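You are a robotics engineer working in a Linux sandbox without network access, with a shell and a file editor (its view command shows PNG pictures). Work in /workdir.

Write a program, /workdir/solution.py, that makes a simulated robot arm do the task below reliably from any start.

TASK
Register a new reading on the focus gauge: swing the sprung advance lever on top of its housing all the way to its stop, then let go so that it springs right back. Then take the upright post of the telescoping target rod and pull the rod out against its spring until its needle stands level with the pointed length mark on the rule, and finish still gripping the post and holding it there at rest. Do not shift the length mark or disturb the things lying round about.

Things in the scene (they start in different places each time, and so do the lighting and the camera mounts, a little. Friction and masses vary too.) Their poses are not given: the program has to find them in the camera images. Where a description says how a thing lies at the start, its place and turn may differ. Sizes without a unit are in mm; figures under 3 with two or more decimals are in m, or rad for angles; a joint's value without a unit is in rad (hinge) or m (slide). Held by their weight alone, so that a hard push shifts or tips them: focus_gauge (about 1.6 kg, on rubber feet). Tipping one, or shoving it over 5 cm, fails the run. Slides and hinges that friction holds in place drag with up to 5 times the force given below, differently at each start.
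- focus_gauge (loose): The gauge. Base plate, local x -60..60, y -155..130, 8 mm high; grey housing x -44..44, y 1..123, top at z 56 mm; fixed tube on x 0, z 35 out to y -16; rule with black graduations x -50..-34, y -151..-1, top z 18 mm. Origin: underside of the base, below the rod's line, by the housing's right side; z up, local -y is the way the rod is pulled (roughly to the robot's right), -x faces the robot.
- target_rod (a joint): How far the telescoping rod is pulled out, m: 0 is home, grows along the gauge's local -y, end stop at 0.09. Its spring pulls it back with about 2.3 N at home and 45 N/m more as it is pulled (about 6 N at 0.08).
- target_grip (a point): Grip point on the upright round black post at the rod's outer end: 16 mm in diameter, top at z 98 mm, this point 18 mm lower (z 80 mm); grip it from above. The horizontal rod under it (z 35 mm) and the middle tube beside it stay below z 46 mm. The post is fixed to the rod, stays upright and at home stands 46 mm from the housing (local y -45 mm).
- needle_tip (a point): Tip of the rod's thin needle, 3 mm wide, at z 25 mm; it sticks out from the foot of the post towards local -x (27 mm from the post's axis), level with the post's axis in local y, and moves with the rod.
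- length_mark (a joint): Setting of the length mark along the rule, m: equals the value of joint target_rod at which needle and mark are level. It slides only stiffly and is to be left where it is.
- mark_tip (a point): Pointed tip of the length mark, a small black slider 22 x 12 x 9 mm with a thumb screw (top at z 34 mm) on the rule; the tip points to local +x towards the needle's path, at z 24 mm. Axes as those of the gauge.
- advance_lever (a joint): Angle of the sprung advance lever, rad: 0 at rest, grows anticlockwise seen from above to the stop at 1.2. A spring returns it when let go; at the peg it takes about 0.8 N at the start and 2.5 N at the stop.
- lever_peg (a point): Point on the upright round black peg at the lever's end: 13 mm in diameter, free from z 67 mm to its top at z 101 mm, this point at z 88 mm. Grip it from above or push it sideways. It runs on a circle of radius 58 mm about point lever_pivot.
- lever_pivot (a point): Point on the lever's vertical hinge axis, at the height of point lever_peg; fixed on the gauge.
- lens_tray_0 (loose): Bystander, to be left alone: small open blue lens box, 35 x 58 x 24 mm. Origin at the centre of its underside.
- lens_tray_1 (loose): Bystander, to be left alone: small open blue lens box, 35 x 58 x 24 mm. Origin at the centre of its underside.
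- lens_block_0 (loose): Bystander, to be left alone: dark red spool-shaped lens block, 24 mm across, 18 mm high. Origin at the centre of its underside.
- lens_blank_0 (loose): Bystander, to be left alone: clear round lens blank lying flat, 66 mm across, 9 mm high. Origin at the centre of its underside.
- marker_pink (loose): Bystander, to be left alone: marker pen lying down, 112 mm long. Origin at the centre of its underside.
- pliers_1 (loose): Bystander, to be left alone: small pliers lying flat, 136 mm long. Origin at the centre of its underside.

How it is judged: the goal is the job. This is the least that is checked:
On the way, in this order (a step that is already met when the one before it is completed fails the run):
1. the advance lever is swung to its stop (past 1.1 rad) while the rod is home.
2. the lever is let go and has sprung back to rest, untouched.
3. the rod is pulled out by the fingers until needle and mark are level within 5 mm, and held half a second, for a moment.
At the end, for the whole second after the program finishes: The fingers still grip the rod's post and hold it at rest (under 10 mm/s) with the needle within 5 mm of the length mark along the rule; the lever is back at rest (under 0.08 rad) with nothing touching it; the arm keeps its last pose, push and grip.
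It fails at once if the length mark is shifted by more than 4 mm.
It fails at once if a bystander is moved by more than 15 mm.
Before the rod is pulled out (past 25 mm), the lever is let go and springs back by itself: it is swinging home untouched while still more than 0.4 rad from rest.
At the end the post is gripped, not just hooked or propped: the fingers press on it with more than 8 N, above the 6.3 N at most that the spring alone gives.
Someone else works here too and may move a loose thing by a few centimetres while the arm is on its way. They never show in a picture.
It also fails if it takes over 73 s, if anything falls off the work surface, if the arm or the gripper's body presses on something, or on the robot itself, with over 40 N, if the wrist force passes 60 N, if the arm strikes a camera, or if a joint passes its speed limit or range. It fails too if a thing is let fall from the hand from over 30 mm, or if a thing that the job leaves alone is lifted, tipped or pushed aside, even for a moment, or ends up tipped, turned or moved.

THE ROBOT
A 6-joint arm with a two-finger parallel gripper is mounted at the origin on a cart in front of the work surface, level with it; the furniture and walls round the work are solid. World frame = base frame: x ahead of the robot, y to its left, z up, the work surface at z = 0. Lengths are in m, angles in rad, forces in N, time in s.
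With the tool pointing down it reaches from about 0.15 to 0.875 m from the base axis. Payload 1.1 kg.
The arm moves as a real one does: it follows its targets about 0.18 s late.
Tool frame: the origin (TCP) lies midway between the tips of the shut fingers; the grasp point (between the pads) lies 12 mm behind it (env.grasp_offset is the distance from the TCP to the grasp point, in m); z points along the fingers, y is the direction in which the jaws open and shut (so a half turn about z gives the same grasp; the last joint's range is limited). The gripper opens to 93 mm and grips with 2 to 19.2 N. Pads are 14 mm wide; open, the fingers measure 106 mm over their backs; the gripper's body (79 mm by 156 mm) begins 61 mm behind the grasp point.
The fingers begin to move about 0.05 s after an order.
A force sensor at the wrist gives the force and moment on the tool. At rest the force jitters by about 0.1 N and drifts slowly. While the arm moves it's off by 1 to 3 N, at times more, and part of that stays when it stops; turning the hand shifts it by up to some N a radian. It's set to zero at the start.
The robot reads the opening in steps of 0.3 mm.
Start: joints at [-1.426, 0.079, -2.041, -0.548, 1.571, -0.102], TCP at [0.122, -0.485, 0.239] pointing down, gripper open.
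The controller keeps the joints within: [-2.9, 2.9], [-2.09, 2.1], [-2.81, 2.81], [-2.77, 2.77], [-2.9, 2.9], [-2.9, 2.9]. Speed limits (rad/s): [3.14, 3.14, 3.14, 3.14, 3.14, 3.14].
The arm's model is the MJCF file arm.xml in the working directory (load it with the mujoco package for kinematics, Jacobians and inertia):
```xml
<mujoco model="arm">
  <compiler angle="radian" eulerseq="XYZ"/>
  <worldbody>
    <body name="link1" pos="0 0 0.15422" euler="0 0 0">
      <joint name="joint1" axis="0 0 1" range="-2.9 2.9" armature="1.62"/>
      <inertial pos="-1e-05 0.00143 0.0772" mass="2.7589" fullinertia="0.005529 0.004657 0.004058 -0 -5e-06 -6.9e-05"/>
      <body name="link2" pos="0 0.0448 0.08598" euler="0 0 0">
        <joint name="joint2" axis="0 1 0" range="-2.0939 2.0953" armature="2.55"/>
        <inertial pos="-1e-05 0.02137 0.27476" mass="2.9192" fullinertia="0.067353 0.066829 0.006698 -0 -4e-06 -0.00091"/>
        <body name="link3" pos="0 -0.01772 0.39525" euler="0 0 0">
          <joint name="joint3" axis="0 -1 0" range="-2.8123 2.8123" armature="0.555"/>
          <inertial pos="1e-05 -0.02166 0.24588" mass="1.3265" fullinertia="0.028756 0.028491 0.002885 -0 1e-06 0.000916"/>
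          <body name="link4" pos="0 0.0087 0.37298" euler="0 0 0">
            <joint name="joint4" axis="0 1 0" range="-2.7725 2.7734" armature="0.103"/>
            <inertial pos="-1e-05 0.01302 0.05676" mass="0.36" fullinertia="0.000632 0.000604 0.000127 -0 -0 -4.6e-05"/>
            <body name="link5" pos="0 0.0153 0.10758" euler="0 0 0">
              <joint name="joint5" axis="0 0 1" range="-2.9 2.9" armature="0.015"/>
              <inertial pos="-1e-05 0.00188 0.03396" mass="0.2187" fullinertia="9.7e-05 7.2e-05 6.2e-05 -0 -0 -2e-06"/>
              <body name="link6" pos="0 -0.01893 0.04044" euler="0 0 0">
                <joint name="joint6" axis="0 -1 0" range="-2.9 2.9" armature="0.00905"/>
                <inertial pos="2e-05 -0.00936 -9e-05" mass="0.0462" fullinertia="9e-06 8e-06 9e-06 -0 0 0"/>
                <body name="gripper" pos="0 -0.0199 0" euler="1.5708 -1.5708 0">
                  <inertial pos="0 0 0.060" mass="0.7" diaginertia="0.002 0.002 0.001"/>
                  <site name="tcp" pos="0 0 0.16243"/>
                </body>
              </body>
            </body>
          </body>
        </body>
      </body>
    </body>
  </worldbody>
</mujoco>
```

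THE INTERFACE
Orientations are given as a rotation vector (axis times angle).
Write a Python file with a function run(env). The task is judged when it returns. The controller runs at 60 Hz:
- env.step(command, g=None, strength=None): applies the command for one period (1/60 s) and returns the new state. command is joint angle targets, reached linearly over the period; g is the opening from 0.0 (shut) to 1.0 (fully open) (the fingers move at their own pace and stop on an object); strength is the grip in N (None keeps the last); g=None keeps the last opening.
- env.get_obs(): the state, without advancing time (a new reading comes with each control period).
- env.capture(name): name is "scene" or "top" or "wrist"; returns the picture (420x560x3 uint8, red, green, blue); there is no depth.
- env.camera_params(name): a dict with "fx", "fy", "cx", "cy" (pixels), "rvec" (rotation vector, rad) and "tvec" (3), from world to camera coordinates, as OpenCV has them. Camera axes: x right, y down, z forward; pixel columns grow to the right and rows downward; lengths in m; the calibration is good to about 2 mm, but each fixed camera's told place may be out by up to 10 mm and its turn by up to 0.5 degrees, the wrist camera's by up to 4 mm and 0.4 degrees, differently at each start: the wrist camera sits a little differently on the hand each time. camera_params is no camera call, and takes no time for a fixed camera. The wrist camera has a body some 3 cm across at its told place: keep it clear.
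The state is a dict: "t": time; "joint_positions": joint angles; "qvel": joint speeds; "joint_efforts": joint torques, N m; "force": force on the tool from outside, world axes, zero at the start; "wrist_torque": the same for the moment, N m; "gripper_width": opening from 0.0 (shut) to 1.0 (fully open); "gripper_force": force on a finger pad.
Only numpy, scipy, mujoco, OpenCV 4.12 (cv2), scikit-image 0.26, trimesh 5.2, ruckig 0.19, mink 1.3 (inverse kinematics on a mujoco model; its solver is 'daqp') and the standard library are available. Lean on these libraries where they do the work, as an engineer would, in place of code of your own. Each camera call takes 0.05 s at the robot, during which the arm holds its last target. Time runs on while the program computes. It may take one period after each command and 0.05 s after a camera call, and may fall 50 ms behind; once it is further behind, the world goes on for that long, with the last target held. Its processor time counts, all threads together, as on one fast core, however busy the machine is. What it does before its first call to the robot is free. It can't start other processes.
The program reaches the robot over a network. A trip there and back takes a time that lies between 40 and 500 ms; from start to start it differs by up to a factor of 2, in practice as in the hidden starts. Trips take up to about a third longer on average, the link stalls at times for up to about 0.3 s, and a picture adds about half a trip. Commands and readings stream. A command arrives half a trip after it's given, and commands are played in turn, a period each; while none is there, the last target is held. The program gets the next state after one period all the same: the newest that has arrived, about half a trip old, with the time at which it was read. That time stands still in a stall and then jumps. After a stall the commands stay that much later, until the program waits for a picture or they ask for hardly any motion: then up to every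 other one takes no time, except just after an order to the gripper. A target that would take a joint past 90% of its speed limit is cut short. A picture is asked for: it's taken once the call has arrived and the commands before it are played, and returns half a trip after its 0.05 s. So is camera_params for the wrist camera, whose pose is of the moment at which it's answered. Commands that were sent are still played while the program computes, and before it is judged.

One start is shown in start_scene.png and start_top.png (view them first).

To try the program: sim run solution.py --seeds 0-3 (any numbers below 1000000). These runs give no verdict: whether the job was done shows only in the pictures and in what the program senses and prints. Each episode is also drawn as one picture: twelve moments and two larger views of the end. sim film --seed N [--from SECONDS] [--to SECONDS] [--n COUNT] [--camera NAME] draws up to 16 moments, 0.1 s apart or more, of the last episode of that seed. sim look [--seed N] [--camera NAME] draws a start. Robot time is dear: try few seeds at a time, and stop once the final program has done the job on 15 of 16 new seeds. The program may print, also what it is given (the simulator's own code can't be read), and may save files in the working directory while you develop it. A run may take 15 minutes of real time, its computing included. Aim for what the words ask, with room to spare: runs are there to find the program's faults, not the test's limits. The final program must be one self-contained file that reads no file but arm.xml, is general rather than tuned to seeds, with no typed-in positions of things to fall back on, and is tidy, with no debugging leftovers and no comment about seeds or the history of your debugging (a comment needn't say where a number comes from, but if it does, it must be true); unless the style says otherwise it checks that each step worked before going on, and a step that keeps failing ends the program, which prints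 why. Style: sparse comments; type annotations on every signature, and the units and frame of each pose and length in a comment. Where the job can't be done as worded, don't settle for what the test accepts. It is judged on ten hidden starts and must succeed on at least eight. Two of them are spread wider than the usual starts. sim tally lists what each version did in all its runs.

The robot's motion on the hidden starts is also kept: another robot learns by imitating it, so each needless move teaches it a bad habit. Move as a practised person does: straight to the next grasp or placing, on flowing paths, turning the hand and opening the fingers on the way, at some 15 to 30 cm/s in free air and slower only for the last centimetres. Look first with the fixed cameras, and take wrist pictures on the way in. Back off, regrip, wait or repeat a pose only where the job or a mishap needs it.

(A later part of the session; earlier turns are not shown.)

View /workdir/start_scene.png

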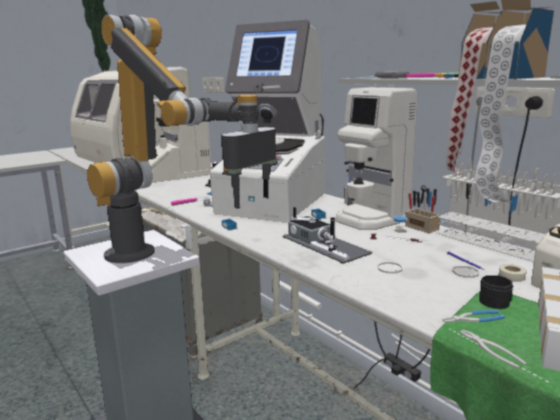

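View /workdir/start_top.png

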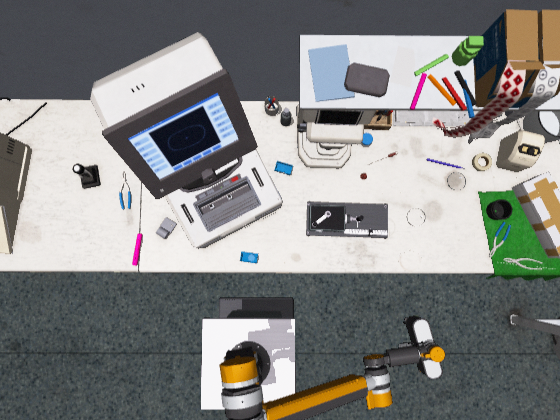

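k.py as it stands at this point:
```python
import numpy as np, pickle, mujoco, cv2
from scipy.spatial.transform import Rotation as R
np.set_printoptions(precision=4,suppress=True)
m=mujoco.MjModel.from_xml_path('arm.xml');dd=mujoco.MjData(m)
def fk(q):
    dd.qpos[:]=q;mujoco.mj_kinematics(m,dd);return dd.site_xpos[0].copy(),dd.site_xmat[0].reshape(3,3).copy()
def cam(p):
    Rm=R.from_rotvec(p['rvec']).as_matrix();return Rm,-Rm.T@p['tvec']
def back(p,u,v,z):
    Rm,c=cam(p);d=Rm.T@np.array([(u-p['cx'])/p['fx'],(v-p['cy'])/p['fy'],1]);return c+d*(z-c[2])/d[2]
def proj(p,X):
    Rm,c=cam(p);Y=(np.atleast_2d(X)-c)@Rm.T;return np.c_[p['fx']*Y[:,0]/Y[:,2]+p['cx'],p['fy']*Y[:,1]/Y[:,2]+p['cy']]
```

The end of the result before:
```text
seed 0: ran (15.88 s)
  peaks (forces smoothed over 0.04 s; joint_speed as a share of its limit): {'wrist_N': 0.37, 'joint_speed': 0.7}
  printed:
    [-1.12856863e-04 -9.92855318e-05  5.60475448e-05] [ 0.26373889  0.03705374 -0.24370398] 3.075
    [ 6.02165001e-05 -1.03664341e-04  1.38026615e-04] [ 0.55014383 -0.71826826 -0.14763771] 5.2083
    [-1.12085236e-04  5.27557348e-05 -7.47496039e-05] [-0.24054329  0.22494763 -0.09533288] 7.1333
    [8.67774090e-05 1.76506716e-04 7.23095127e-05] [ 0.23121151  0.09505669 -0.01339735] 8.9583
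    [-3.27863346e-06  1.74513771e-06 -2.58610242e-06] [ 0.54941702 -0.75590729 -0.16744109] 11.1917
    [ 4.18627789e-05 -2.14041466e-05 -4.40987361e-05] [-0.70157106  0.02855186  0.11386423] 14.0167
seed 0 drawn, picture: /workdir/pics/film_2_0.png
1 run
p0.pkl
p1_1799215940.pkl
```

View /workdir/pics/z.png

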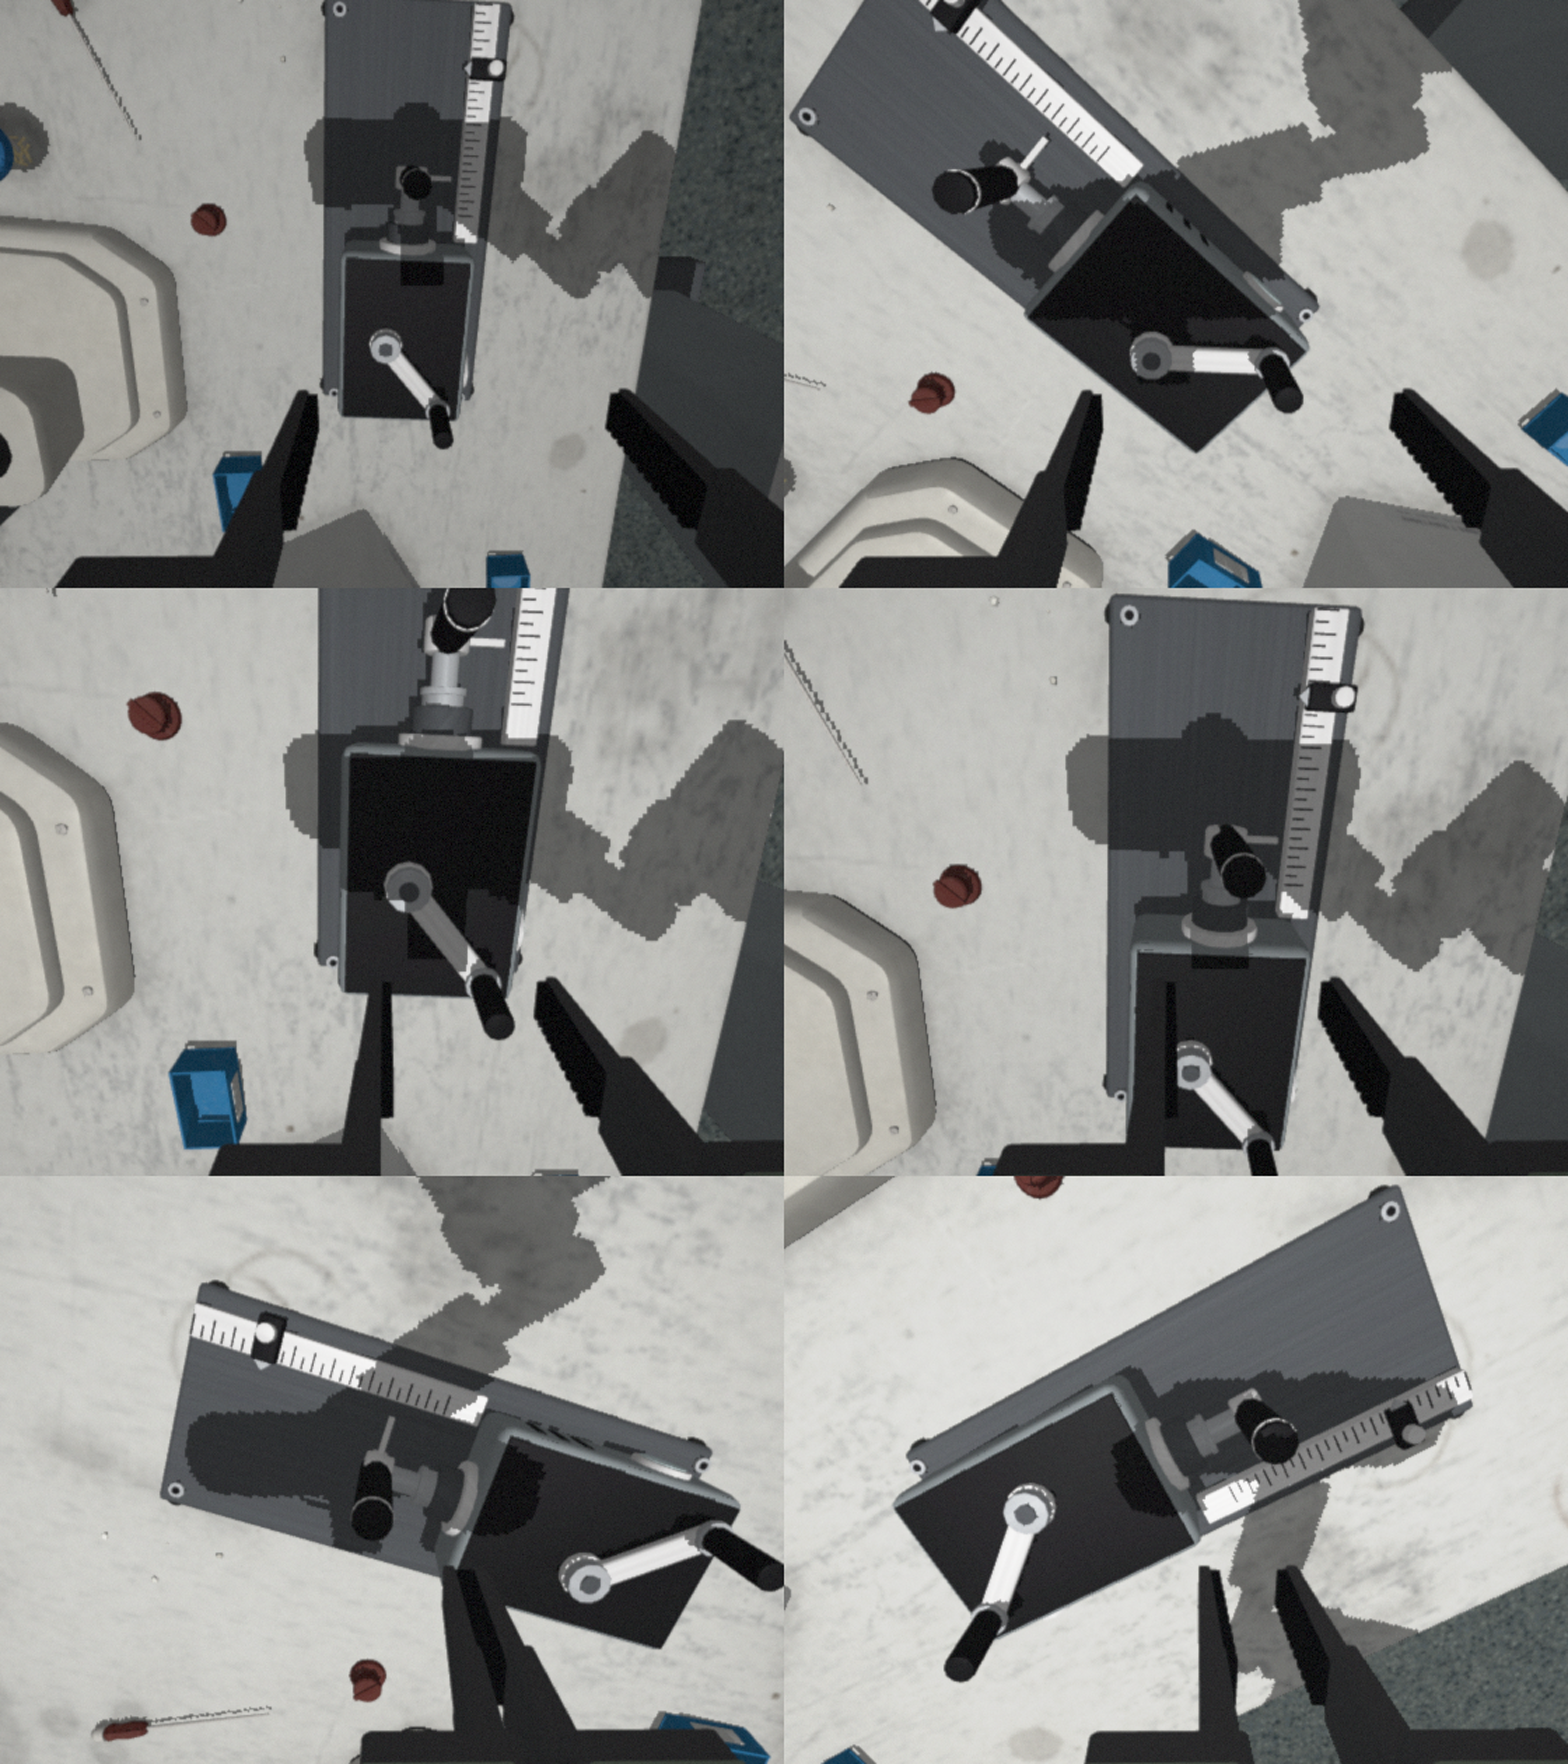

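```bash
cd /workdir; cat > ba.py <<'E'
from k import *
import glob
from scipy.optimize import least_squares
D=pickle.load(open(sorted(glob.glob('data/p1_*'))[0],'rb'))
# hand-clicked points in the 1.4x mosaic
obs={'s1':[(0,339,9),(1,807,117),(3,1129,615),(4,176,1490),(5,1390,1211)],
's2':[(0,333,393),(2,333,962),(3,1121,1096),(5,918,1467)],
's3':[(1,1306,316),(4,703,1465)],
'hub':[(0,386,349),(1,1151,361),(2,409,891),(3,1191,1073),(4,590,1583),(5,1026,1514)],
'peg':[(0,443,437),(1,1288,398),(2,499,1023),(4,770,1575),(5,960,1666)],
'post':[(0,417,184),(1,954,192),(2,470,601),(3,1244,878),(4,372,1519),(5,1276,1443)],
'thumb':[(0,496,68),(3,1345,696),(4,265,1332),(5,1414,1434)],
'ndl':[(0,451,179),(1,1046,139),(2,504,643),(3,1278,840),(4,391,1418)],
'lid1':[(0,470,263),(1,1137,197),(2,535,763),(3,1306,958),(4,510,1437),(5,1194,1541)],
'lid2':[(0,345,258),(1,1031,317),(2,349,756),(3,1137,953),(5,1112,1386)],
'lid3':[(0,342,415),(1,1196,451),(2,343,992),(4,661,1647),(5,897,1505)]}
names=list(obs)
def camp(i,x):
    p=D['w'][i][1];Rm,c=cam(p);t,T=fk(D['w'][i][2]['joint_positions'])
    c=c+T@x[:3];Rm=R.from_rotvec(x[3:6]).as_matrix()@Rm
    return dict(p,rvec=R.from_matrix(Rm).as_rotvec(),tvec=-Rm@c)
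def res(x):
    r=[]
    for k,n in enumerate(names):
        for i,u,v in obs[n]:
            uv=np.array([(u-784*(i%2)+.5)/1.4-.5,(v-588*(i//2)+.5)/1.4-.5])
            r+=list(proj(camp(i,x),x[6+3*k:9+3*k])[0]-uv)
    r.append((x[6+3*names.index('post')+2]-.098)*3000)
    return np.array(r)
s=least_squares(res,np.r_[np.zeros(6),np.tile([.5,-.35,.03],len(names))],loss='soft_l1')
print(s.x[:3]*1e3,np.degrees(s.x[3:6]),np.std(s.fun))
P=dict(zip(names,s.x[6:].reshape(-1,3)))
ey=P['s2']-P['s1'];yaw=np.arctan2(ey[1],ey[0])-np.pi/2;Rz=R.from_euler('z',yaw).as_matrix()
o=P['post']-Rz@[0,-.045,.098];print(o,yaw)
for n in names: print(n,Rz.T@(P[n]-o)*1e3)
for i in range(6):
    Rm,c=cam(D['w'][i][1]);t,T=fk(D['w'][i][2]['joint_positions']);print(T.T@(c-t),R.from_matrix(Rm@T).as_rotvec(),D['w'][i][2]['gripper_width'])
ims=[]
for i,z in [(3,.018),(3,.027),(2,.064),(5,.064)]:
    gx,gy=np.meshgrid(np.arange(-70,70,.25),np.arange(140,-165,-.25))
    X=np.c_[gx.ravel()/1e3,gy.ravel()/1e3,np.full(gx.size,z)]@Rz.T+o
    uv=proj(camp(i,s.x),X).reshape(*gx.shape,2).astype('f4')
    im=cv2.remap(D['w'][i][0][...,::-1].copy(),uv,None,cv2.INTER_CUBIC);im=(255*(im/255)**.6).astype('u1')
    im[::40,::4]=(0,0,255);im[::4,::40]=(0,0,255);ims.append(im)
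cv2.imwrite('pics/z.png',np.hstack(ims))
print(D['w'][0][1])
# finger tips
for i,u,v in [(0,317,394),(0,611,394),(2,391,983),(2,535,983)]:
    p=camp(i,s.x);t,T=fk(D['w'][i][2]['joint_positions']);print(T.T@(back(p,(u+.5)/1.4-.5,(v-588*(i//2)+.5)/1.4-.5,t[2])-t)*1e3)
E
python ba.py
```

View /workdir/pics/z.png

```text
[ 1.433  -2.2251 -1.4089] [-0.2227 -0.2171 -0.1129] 0.6106325697394626
[ 0.4999 -0.3463 -0.    ] -0.043211496820952044
s1 [  50.2557 -145.2049   12.0666]
s2 [ 50.2557 124.7666  13.4014]
s3 [-50.0173 125.4464  12.6812]
hub [11.9551 61.8874 69.3691]
peg [-25.1684 106.1409 101.3832]
post [  0. -45.  98.]
thumb [ -48.2585 -112.7683   33.4342]
ndl [-26.8977 -45.0459  28.1727]
lid1 [-39.5513   5.6755  56.042 ]
lid2 [40.5619  6.3278 53.1773]
lid3 [ 40.4877 119.67    55.2648]
[ 0.0794 -0.0229 -0.1425] [ 0.2413  0.2395 -1.5557] 0.9988079896907216
[ 0.0794 -0.0229 -0.1425] [ 0.2413  0.2396 -1.5557] 0.9988079896907216
[ 0.0794 -0.0229 -0.1425] [ 0.2413  0.2395 -1.5557] 0.5010201890034365
[ 0.0794 -0.0229 -0.1425] [ 0.2413  0.2395 -1.5557] 0.5010201890034365
[ 0.0794 -0.0229 -0.1425] [ 0.2413  0.2396 -1.5557] 0.006464776632302406
[ 0.0794 -0.0229 -0.1425] [ 0.2413  0.2395 -1.5557] 0.2004080756013746
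{'fx': 351.2467008840479, 'fy': 351.2467008840479, 'cx': 276.62171761410184, 'cy': 213.72978267249832, 'rvec': array([-0.0026,  3.1037,  0.4792]), 'tvec': array([0.5119, 0.2817, 0.4698])}
[  3.5796 -47.3278   0.0009]
[ 3.429  48.7532 -0.0008]
[  3.177  -23.2062  -0.0015]
[ 3.1009 23.885   0.0013]
```

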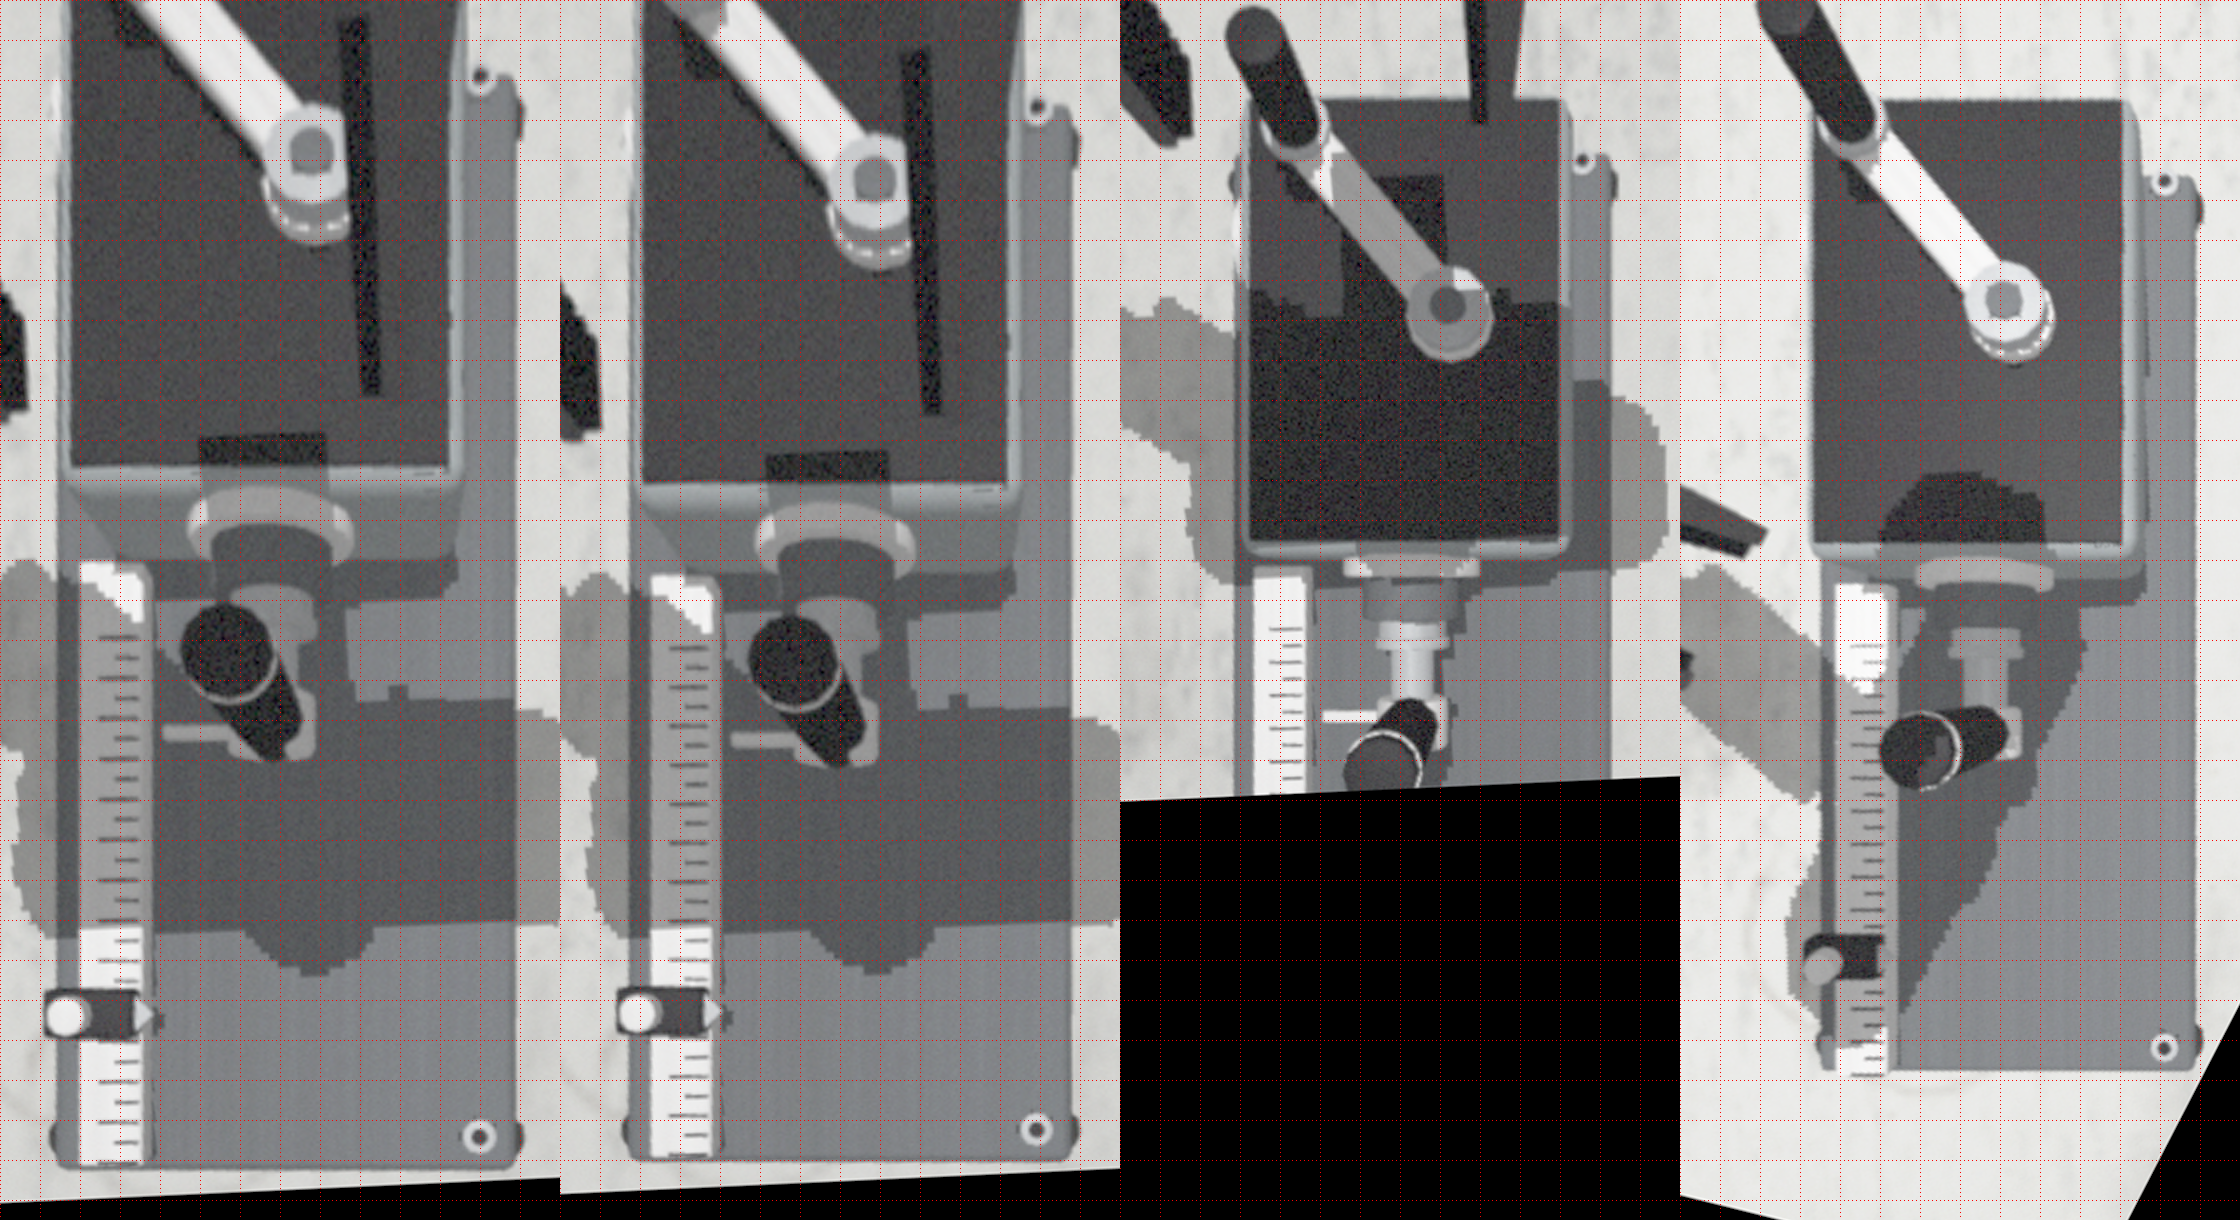

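```bash
cd /workdir; cat > ba2.py <<'E'
from k import *
import glob
from scipy.optimize import least_squares
from scipy.ndimage import map_coordinates, gaussian_filter1d
D=pickle.load(open(sorted(glob.glob('data/p1_*'))[0],'rb'))
G0=dict(px=60,py0=-155,py1=130,pzt=8,pzb=0,rx0=-50,rx1=-34,rz=18,ry0=-151,lx=40,ly0=6,ly1=118,lz=56.5,hx=12,hy=62,ang=130,bw=6,bz=65,k1=0,f=0,pr=6.5,pgr=58)
import sys
free=sys.argv[1].split(',')
def segs(g,c):
    S={}
    z=lambda f:g['pzb'] if f else g['pzt']
    # bright side on the left of travel seen from above
    S['p+x']=([g['px'],110,z(c[0]>60)],[g['px'],-135,z(c[0]>60)])
    S['p-x']=([-g['px'],-135,z(c[0]<-60)],[-g['px'],110,z(c[0]<-60)])
    S['p-y']=([45,g['py0'],z(c[1]<-155)],[-25,g['py0'],z(c[1]<-155)])
    S['r0']=([g['rx0'],-5,g['rz']],[g['rx0'],-148,g['rz']])
    S['r1']=([g['rx1'],-148,g['rz']],[g['rx1'],-5,g['rz']])
    S['l+x']=([g['lx'],114,g['lz']],[g['lx'],10,g['lz']])
    S['l-x']=([-g['lx'],10,g['lz']],[-g['lx'],90,g['lz']])
    S['l0']=([36,g['ly0'],g['lz']],[-36,g['ly0'],g['lz']])
    S['l1']=([-10,g['ly1'],g['lz']],[36,g['ly1'],g['lz']])
    a=np.radians(g['ang']);d=np.array([np.cos(a),np.sin(a),0]);n=np.array([-d[1],d[0],0]);h=np.array([g['hx'],g['hy'],g['bz']])
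    S['b0']=(h+15*d-g['bw']*n,h+46*d-g['bw']*n);S['b1']=(h+46*d+g['bw']*n,h+15*d+g['bw']*n)
    u=np.linspace(0,1,25)[:,None];P=[];T=[];N=[]
    for k,(a,b) in S.items():
        a=np.array(a,float);b=np.array(b,float);P.append(a+u*(b-a));T.append(np.tile((b-a)/np.linalg.norm(b-a),(25,1)));N+=[k]*25
    return np.vstack(P)/1e3,np.vstack(T),np.array(N)
FK=[fk(w[2]['joint_positions']) for w in D['w']]
def view(i,x):
    g=dict(G0);g.update({k:G0[k]+x[9+j] for j,k in enumerate(free)})
    p=D['w'][i][1];Rm,c=cam(p);t,T=FK[i];c=c+T@x[:3]/1e3;Rm=R.from_rotvec(x[3:6]/1e3).as_matrix()@Rm
    Rz=R.from_euler('z',x[8]/1e3).as_matrix();o=np.r_[x[6:8]/1e3,0]
    P,Tn,N=segs(g,Rz.T@(c-o)*1e3)
    def pr(P):
        Y=(P@Rz.T+o-c)@Rm.T;n=Y[:,:2]/Y[:,2:];n=n*(1+g['k1']/100*(n**2).sum(1,keepdims=True))
        return n*p['fx']*(1+g['f']/100)+[p['cx'],p['cy']]
    a=pr(P);t=pr(P+Tn*1e-3)-a;t/=np.linalg.norm(t,axis=1)[:,None]
    return a,np.c_[t[:,1],-t[:,0]],N,g
x=np.r_[1.4,-2.2,-1.4,-3.9,-3.8,-2,499.9,-346.3,-43.2,np.zeros(len(free))]
for rad in (4,3,2.5):
    M=[]
    for i in range(6):
        a,n,N,g=view(i,x);im=D['w'][i][0].astype(float).mean(2);s=np.arange(-rad-2,rad+2.01,.25)
        pts=a[:,None]+s[None,:,None]*n[:,None];pf=map_coordinates(im,[pts[...,1],pts[...,0]],order=1,cval=np.nan)
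        gr=gaussian_filter1d(pf,2,axis=1,order=1)[:,8:-8]*4;ok=np.isfinite(gr).all(1);gr=np.nan_to_num(gr);j=gr.argmax(1)
        ok&=(gr.max(1)>6)&(j>0)&(j<gr.shape[1]-1);M.append((a+s[8:-8][j][:,None]*n,n,ok))
    def res(x): return np.concatenate([((view(i,x)[0]-m)*n).sum(1)[ok] for i,(m,n,ok) in enumerate(M)]+[x[9:]*.05])
    so=least_squares(res,x,loss='cauchy',f_scale=.4);x=so.x
print(x[:9],{k:round(v,2) for k,v in g.items() if k in free},np.median(abs(so.fun)))
ims=[]
for i,(m,n,ok) in enumerate(M):
    a,_,N,g=view(i,x);r=((m-a)*n).sum(1)
    print(i,' '.join(f"{k}:{np.median(r[ok&(N==k)]):+.2f}({(ok&(N==k)).sum()})" for k in dict.fromkeys(N) if (ok&(N==k)).sum()>4))
np.save('data/x.npy',x)
E
python ba2.py k1,f,hx,hy,ang,bw,bz,lx,ly0,ly1,lz,pzt,pzb,rx0,rx1,rz;python ba2.py k1,hx,hy,ang,bw,bz,lx,ly0,ly1,lz;  python ba2.py hx,hy,ang,bw,bz,lx,ly0,ly1,lz,pzt,pzb,rx0,rx1,rz
python -c "
from k import *
d=pickle.load(open('data/p0.pkl','rb'))
im=d['wrist'][0][260:420,:,::-1];im=(255*(im/255)**.6).astype('u1')
im=cv2.resize(im,None,fx=4,fy=4,interpolation=cv2.INTER_CUBIC);cv2.imwrite('pics/z.png',im)"
```

View /workdir/pics/z.png

```text
[   1.0383   -2.3273    1.1036   -3.4081   -5.4095   -0.2506  499.9136
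 -346.2051  -41.95  ] {'pzt': np.float64(5.83), 'pzb': np.float64(0.97), 'rx0': np.float64(-49.93), 'rx1': np.float64(-34.11), 'rz': np.float64(18.25), 'lx': np.float64(39.94), 'ly0': np.float64(4.98), 'ly1': np.float64(119.1), 'lz': np.float64(56.48), 'hx': np.float64(11.93), 'hy': np.float64(61.75), 'ang': np.float64(130.11), 'bw': np.float64(6.04), 'bz': np.float64(65.61), 'k1': np.float64(0.07), 'f': np.float64(-0.4)} 0.15461886390914148
0 p+x:+0.25(25) p-x:+0.01(25) r0:-0.01(23) r1:-0.50(25) l+x:+0.01(25) l-x:+0.01(23) l0:+0.01(25) l1:+0.00(25) b0:-0.05(25) b1:+0.12(25)
1 p+x:-0.26(14) p-x:+0.00(21) p-y:+0.00(20) r0:-0.00(18) r1:-0.01(19) l+x:+0.00(25) l-x:+0.01(25) l0:-0.25(25) l1:-0.01(25) b0:+0.25(25) b1:-0.97(24)
2 p+x:+0.00(18) p-x:-0.01(17) r0:+0.01(11) r1:+0.23(11) l+x:+0.02(25) l-x:-0.26(25) l0:-0.01(25) l1:-0.26(20) b0:-0.26(25) b1:-0.33(25)
3 p+x:-0.00(25) p-x:+0.24(23) p-y:+0.01(25) r0:+0.00(23) r1:+0.23(11) l+x:+0.01(22) l-x:+0.00(24) l0:+0.26(25) l1:-0.13(18) b0:+0.25(25) b1:-0.42(25)
4 p+x:-0.02(15) p-x:+0.00(25) p-y:+0.00(25) r0:-0.01(25) r1:+0.00(23) l+x:+0.49(19) l-x:+0.02(25) l0:+0.02(23) l1:-0.01(25) b0:-0.10(25) b1:+0.30(19)
5 p+x:-0.00(25) p-x:-0.01(13) p-y:-0.01(25) r0:+0.00(23) r1:+0.24(9) l+x:-0.24(25) l-x:+0.25(25) l0:-0.02(25) l1:+0.24(25) b0:-0.03(25) b1:+0.12(25)
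[   1.5681   -2.2115   -1.7595   -2.7795   -4.9133   -0.2365  499.9184
 -346.0798  -42.2447] {'lx': np.float64(39.96), 'ly0': np.float64(4.82), 'ly1': np.float64(119.0), 'lz': np.float64(58.17), 'hx': np.float64(11.86), 'hy': np.float64(61.75), 'ang': np.float64(130.15), 'bw': np.float64(6.05), 'bz': np.float64(67.26), 'k1': np.float64(0.05)} 0.237014314399949
0 p+x:+0.00(25) p-x:-0.24(25) r0:-0.25(23) r1:-0.24(25) l+x:+0.00(25) l-x:-0.25(23) l0:-0.02(25) l1:+0.01(25) b0:-0.06(25) b1:+0.11(25)
1 p+x:-0.47(14) p-x:-0.02(22) p-y:-0.25(20) r0:+0.27(18) r1:-0.02(19) l+x:-0.01(25) l-x:+0.01(25) l0:-0.26(25) l1:-0.02(25) b0:+0.25(25) b1:-0.99(24)
2 p+x:-0.00(18) p-x:+0.01(16) r0:-0.76(11) r1:+1.01(10) l+x:-0.00(25) l-x:-0.25(25) l0:+0.24(25) l1:-0.27(20) b0:-0.09(25) b1:-0.40(25)
3 p+x:+0.00(25) p-x:+0.01(24) p-y:+0.24(25) r0:-0.76(23) r1:-1.86(24) l+x:+0.00(22) l-x:-0.00(24) l0:+0.26(25) l1:-0.14(18) b0:+0.24(25) b1:-0.43(25)
4 p+x:-0.21(15) p-x:-0.27(25) p-y:+0.01(25) r0:+0.27(25) r1:-0.27(23) l+x:+0.24(19) l-x:+0.01(25) l0:+0.01(23) l1:-0.03(25) b0:-0.13(25) b1:+0.44(18)
5 p+x:-0.02(25) p-x:-0.22(14) p-y:-0.24(25) r0:-1.03(23) r1:+1.15(6) l+x:-0.24(25) l-x:-0.00(25) l0:+0.01(25) l1:+0.21(25) b0:-0.05(25) b1:+0.11(25)
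[   1.4325   -2.3396    0.4806   -2.9453   -5.4144   -0.3551  499.9188
 -346.2032  -41.9574] {'pzt': np.float64(5.33), 'pzb': np.float64(2.73), 'rx0': np.float64(-49.91), 'rx1': np.float64(-34.1), 'rz': np.float64(17.83), 'lx': np.float64(39.93), 'ly0': np.float64(4.99), 'ly1': np.float64(119.1), 'lz': np.float64(56.07), 'hx': np.float64(11.79), 'hy': np.float64(61.87), 'ang': np.float64(130.08), 'bw': np.float64(6.02), 'bz': np.float64(65.34)} 0.2067728306732986
0 p+x:-0.00(25) p-x:-0.00(25) r0:+0.24(23) r1:-0.50(25) l+x:+0.01(25) l-x:-0.25(23) l0:-0.01(25) l1:+0.02(25) b0:-0.04(25) b1:-0.04(25)
1 p+x:-0.25(14) p-x:-0.02(21) p-y:-0.01(20) r0:-0.01(18) r1:+0.01(19) l+x:+0.00(25) l-x:+0.00(25) l0:-0.25(25) l1:+0.00(25) b0:+0.23(25) b1:-1.35(25)
2 p+x:-0.00(18) p-x:-0.00(16) r0:+0.00(11) r1:+0.25(11) l+x:+0.01(25) l-x:-0.26(25) l0:-0.01(25) l1:-0.24(20) b0:-0.24(25) b1:-0.34(25)
3 p+x:-0.00(25) p-x:+0.24(24) p-y:-0.00(25) r0:+0.00(23) r1:+0.25(11) l+x:+0.02(22) l-x:-0.01(24) l0:+0.26(25) l1:-0.24(18) b0:+0.23(25) b1:-0.35(25)
4 p+x:+0.01(15) p-x:-0.04(25) p-y:+0.01(25) r0:-0.00(25) r1:-0.00(23) l+x:+0.50(19) l-x:-0.00(25) l0:+0.03(23) l1:-0.01(25) b0:-0.01(25) b1:+0.37(23)
5 p+x:-0.02(25) p-x:+0.02(14) p-y:-0.00(25) r0:-0.02(23) r1:+0.26(9) l+x:-0.24(25) l-x:+0.25(25) l0:-0.00(25) l1:+0.25(25) b0:-0.03(25) b1:+0.14(25)
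```

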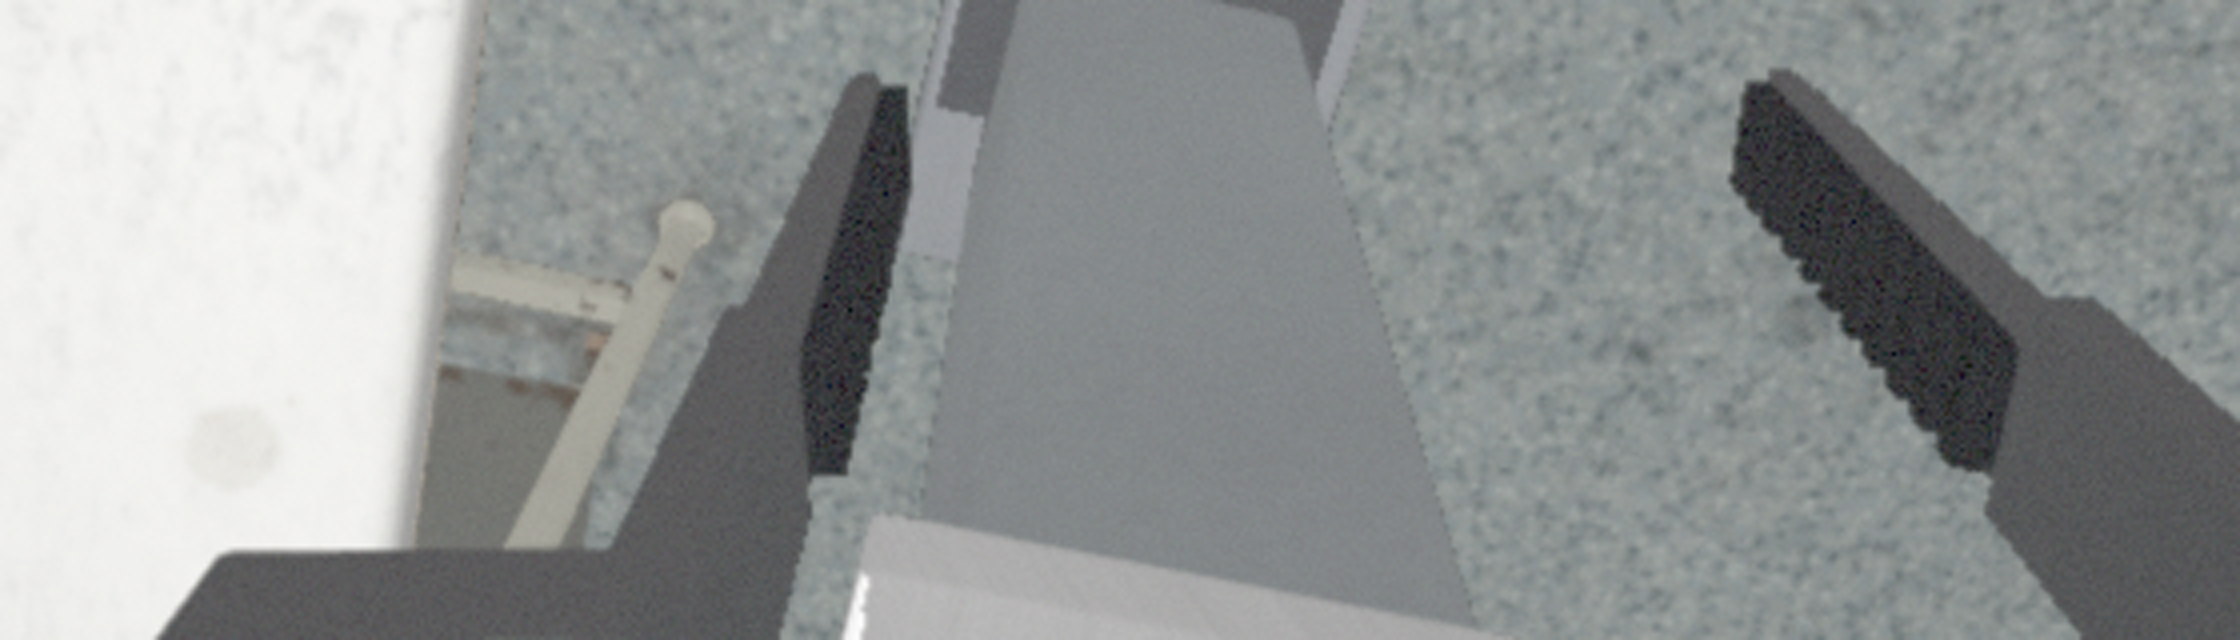

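```bash
cd /workdir; cat > fing.py <<'E'
from k import *
import glob
from scipy.ndimage import map_coordinates, gaussian_filter1d
D=pickle.load(open(sorted(glob.glob('data/p1_*'))[0],'rb'));d0=pickle.load(open('data/p0.pkl','rb'))
x=np.load('data/x.npy');p=D['w'][0][1];Rm,c=cam(p);t,T=fk(D['w'][0][2]['joint_positions'])
C=T.T@(c-t)*1e3+x[:3];RC=R.from_rotvec(x[3:6]/1e3).as_matrix()@Rm@T
print(C)
def ray(uv): return RC.T@np.array([(uv[0]-p['cx'])/p['fx'],(uv[1]-p['cy'])/p['fy'],1])
def atz(uv,z): r=ray(uv);return C+r*(z-C[2])/r[2]
def snap(im,a,b,rad=3):
    a=np.array(a,float);b=np.array(b,float);im=im.astype(float).mean(2);t=(b-a)/np.linalg.norm(b-a);n=np.array([t[1],-t[0]])
    u=np.linspace(0,1,20);s=np.arange(-rad-2,rad+2.01,.1);pts=(a+u[:,None]*(b-a))[:,None]+s[None,:,None]*n
    pf=map_coordinates(im,[pts[...,1],pts[...,0]],order=1,mode='nearest');gr=gaussian_filter1d(pf,6,axis=1,order=1)[:,20:-20]
    o=s[20:-20][gr.argmax(1)];k=np.polyfit(u,o,1);return a+n*k[1],b+n*k.sum(),np.std(o-np.polyval(k,u))
z=lambda u,v:((u+.5)/4-.5,(v+.5)/4-.5+260)
# bright on left of travel in the image
E={'Lup':(z(752,290),z(846,93)),'Llow':(z(618,533),z(716,330)),'Lbody':(z(250,552),z(590,549)),'Ltip':(z(886,87),z(902,87)),'Lin':(z(905,215),z(851,455)),
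'Rup':(z(1805,83),z(2030,285)),'Rlow':(z(2105,309),z(2225,413)),'Rtip':(z(1750,83),z(1765,83)),'Rend':(z(1733,170),z(1742,98)),'Rin':(z(1940,455),z(1745,200))}
for k,(a,b) in E.items():
    a1,b1,s=snap(d0['wrist'][0],a,b);a2,b2,s2=snap(D['w'][1][0],a,b);print(k,a1,b1,round(s,2),a2-a1,b2-b1,round(s2,2))
    for zz in (-3,-30,-60): print('    ',atz(a1,zz),atz(b1,zz))
ims=[cv2.resize((255*(D['w'][i][0][260:,:,::-1]/255)**.6).astype('u1'),None,fx=3,fy=3,interpolation=cv2.INTER_CUBIC) for i in (1,2,5)]
cv2.imwrite('pics/z.png',np.vstack(ims))
E
python fing.py
```

View /workdir/pics/z.png

```text
[  80.7901  -25.2845 -142.0528]
Lup [187.4084 332.0216] [210.1954 282.4314] 0.18 [0.1083 0.0517] [0.1986 0.0947] 0.08
     [-20.1837 -65.4146  -3.    ] [  5.439  -53.5142  -3.    ]
     [ -0.5776 -57.6225 -30.    ] [ 20.07   -48.0328 -30.    ]
     [ 21.2071 -48.9646 -60.    ] [ 36.3267 -41.9424 -60.    ]
Llow [153.7545 392.6961] [178.221 341.93 ] 0.2 [0.2727 0.1317] [0.1415 0.0683] 0.13
     [-55.1489 -84.4929  -3.    ] [-25.6031 -70.0953  -3.    ]
     [-28.7535 -72.9963 -30.    ] [ -4.9447 -61.3943 -30.    ]
     [  0.5747 -60.2224 -60.    ] [ 18.0092 -51.7266 -60.    ]
Lbody [ 62.1205 397.1193] [147.1217 396.5007] 0.13 [-0.0002 -0.0186] [0.0024 0.2686] 0.11
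     [ -57.7432 -129.882    -3.    ] [-57.4833 -87.9993  -3.    ]
     [ -30.8441 -109.5722  -30.    ] [-30.6346 -75.8219 -30.    ]
     [ -0.9561 -87.0058 -60.    ] [ -0.8028 -62.2915 -60.    ]
Ltip [221.125  280.9293] [225.125  280.8607] 0.07 [0.     0.1329] [0.     0.2871] 0.04
     [  6.1775 -48.663   -3.    ] [  6.2109 -46.9001  -3.    ]
     [ 20.6651 -44.1236 -30.    ] [ 20.692 -42.703 -30.   ]
     [ 36.7624 -39.0798 -60.    ] [ 36.7822 -38.0395 -60.    ]
Lin [225.8039 313.359 ] [212.1241 373.3186] 0.22 [0.0321 0.0072] [-0.1394 -0.0314] 0.19
     [-10.2637 -47.2606  -3.    ] [-43.5622 -55.1946  -3.    ]
     [  7.4163 -42.9935 -30.    ] [-19.4166 -49.387  -30.    ]
     [ 27.0607 -38.2523 -60.    ] [  7.4118 -42.934  -60.    ]
Rup [451.4028 279.7871] [507.4657 330.4955] 0.26 [-0.0964  0.1074] [-0.0773  0.0861] 0.08
     [ 6.7287 53.1077 -3.    ] [-19.5419  83.282   -3.    ]
     [ 21.1093  37.8862 -30.    ] [ -0.0603  62.2015 -30.    ]
     [ 37.0877  20.9735 -60.    ] [ 21.5858  38.7788 -60.    ]
Rlow [526.2605 336.4302] [556.2951 362.3903] 0.23 [-0.117   0.1349] [-0.0861  0.0993] 0.07
     [-22.8036  92.7749  -3.    ] [-37.5215 110.4812  -3.    ]
     [ -2.6887  69.8512 -30.    ] [-14.5489  84.1195 -30.    ]
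     [ 19.6611  44.3804 -60.    ] [ 10.9763  54.8287 -60.    ]
Rtip [437.125  279.7279] [440.875  279.8121] 0.06 [0.     0.4843] [0.     0.2257] 0.06
     [ 6.7585 46.7687 -3.    ] [ 6.7168 48.438  -3.    ]
     [ 21.1333  32.778  -30.    ] [ 21.0997  34.1233 -30.    ]
     [ 37.1052  17.2329 -60.    ] [ 37.0807  18.218  -60.    ]
Rend [432.4497 302.0718] [434.945  284.1025] 0.18 [-0.1375 -0.0172] [0.078  0.0097] 0.1
     [-4.4788 46.225  -3.    ] [ 4.596  46.1008 -3.    ]
     [ 12.0779  32.34   -30.    ] [ 19.3907  32.2398 -30.    ]
     [ 30.4743  16.9121 -60.    ] [ 35.8292  16.8388 -60.    ]
Rin [485.1765 372.9533] [435.7286 309.7369] 0.73 [ 0.0896 -0.0686] [-0.0896  0.0686] 0.66
     [-43.6508  77.2415  -3.    ] [-8.4481 48.2623 -3.    ]
     [-19.488   57.3339 -30.    ] [  8.8793  33.9816 -30.    ]
     [  7.3596  35.2144 -60.    ] [ 28.1321  18.1142 -60.    ]
```

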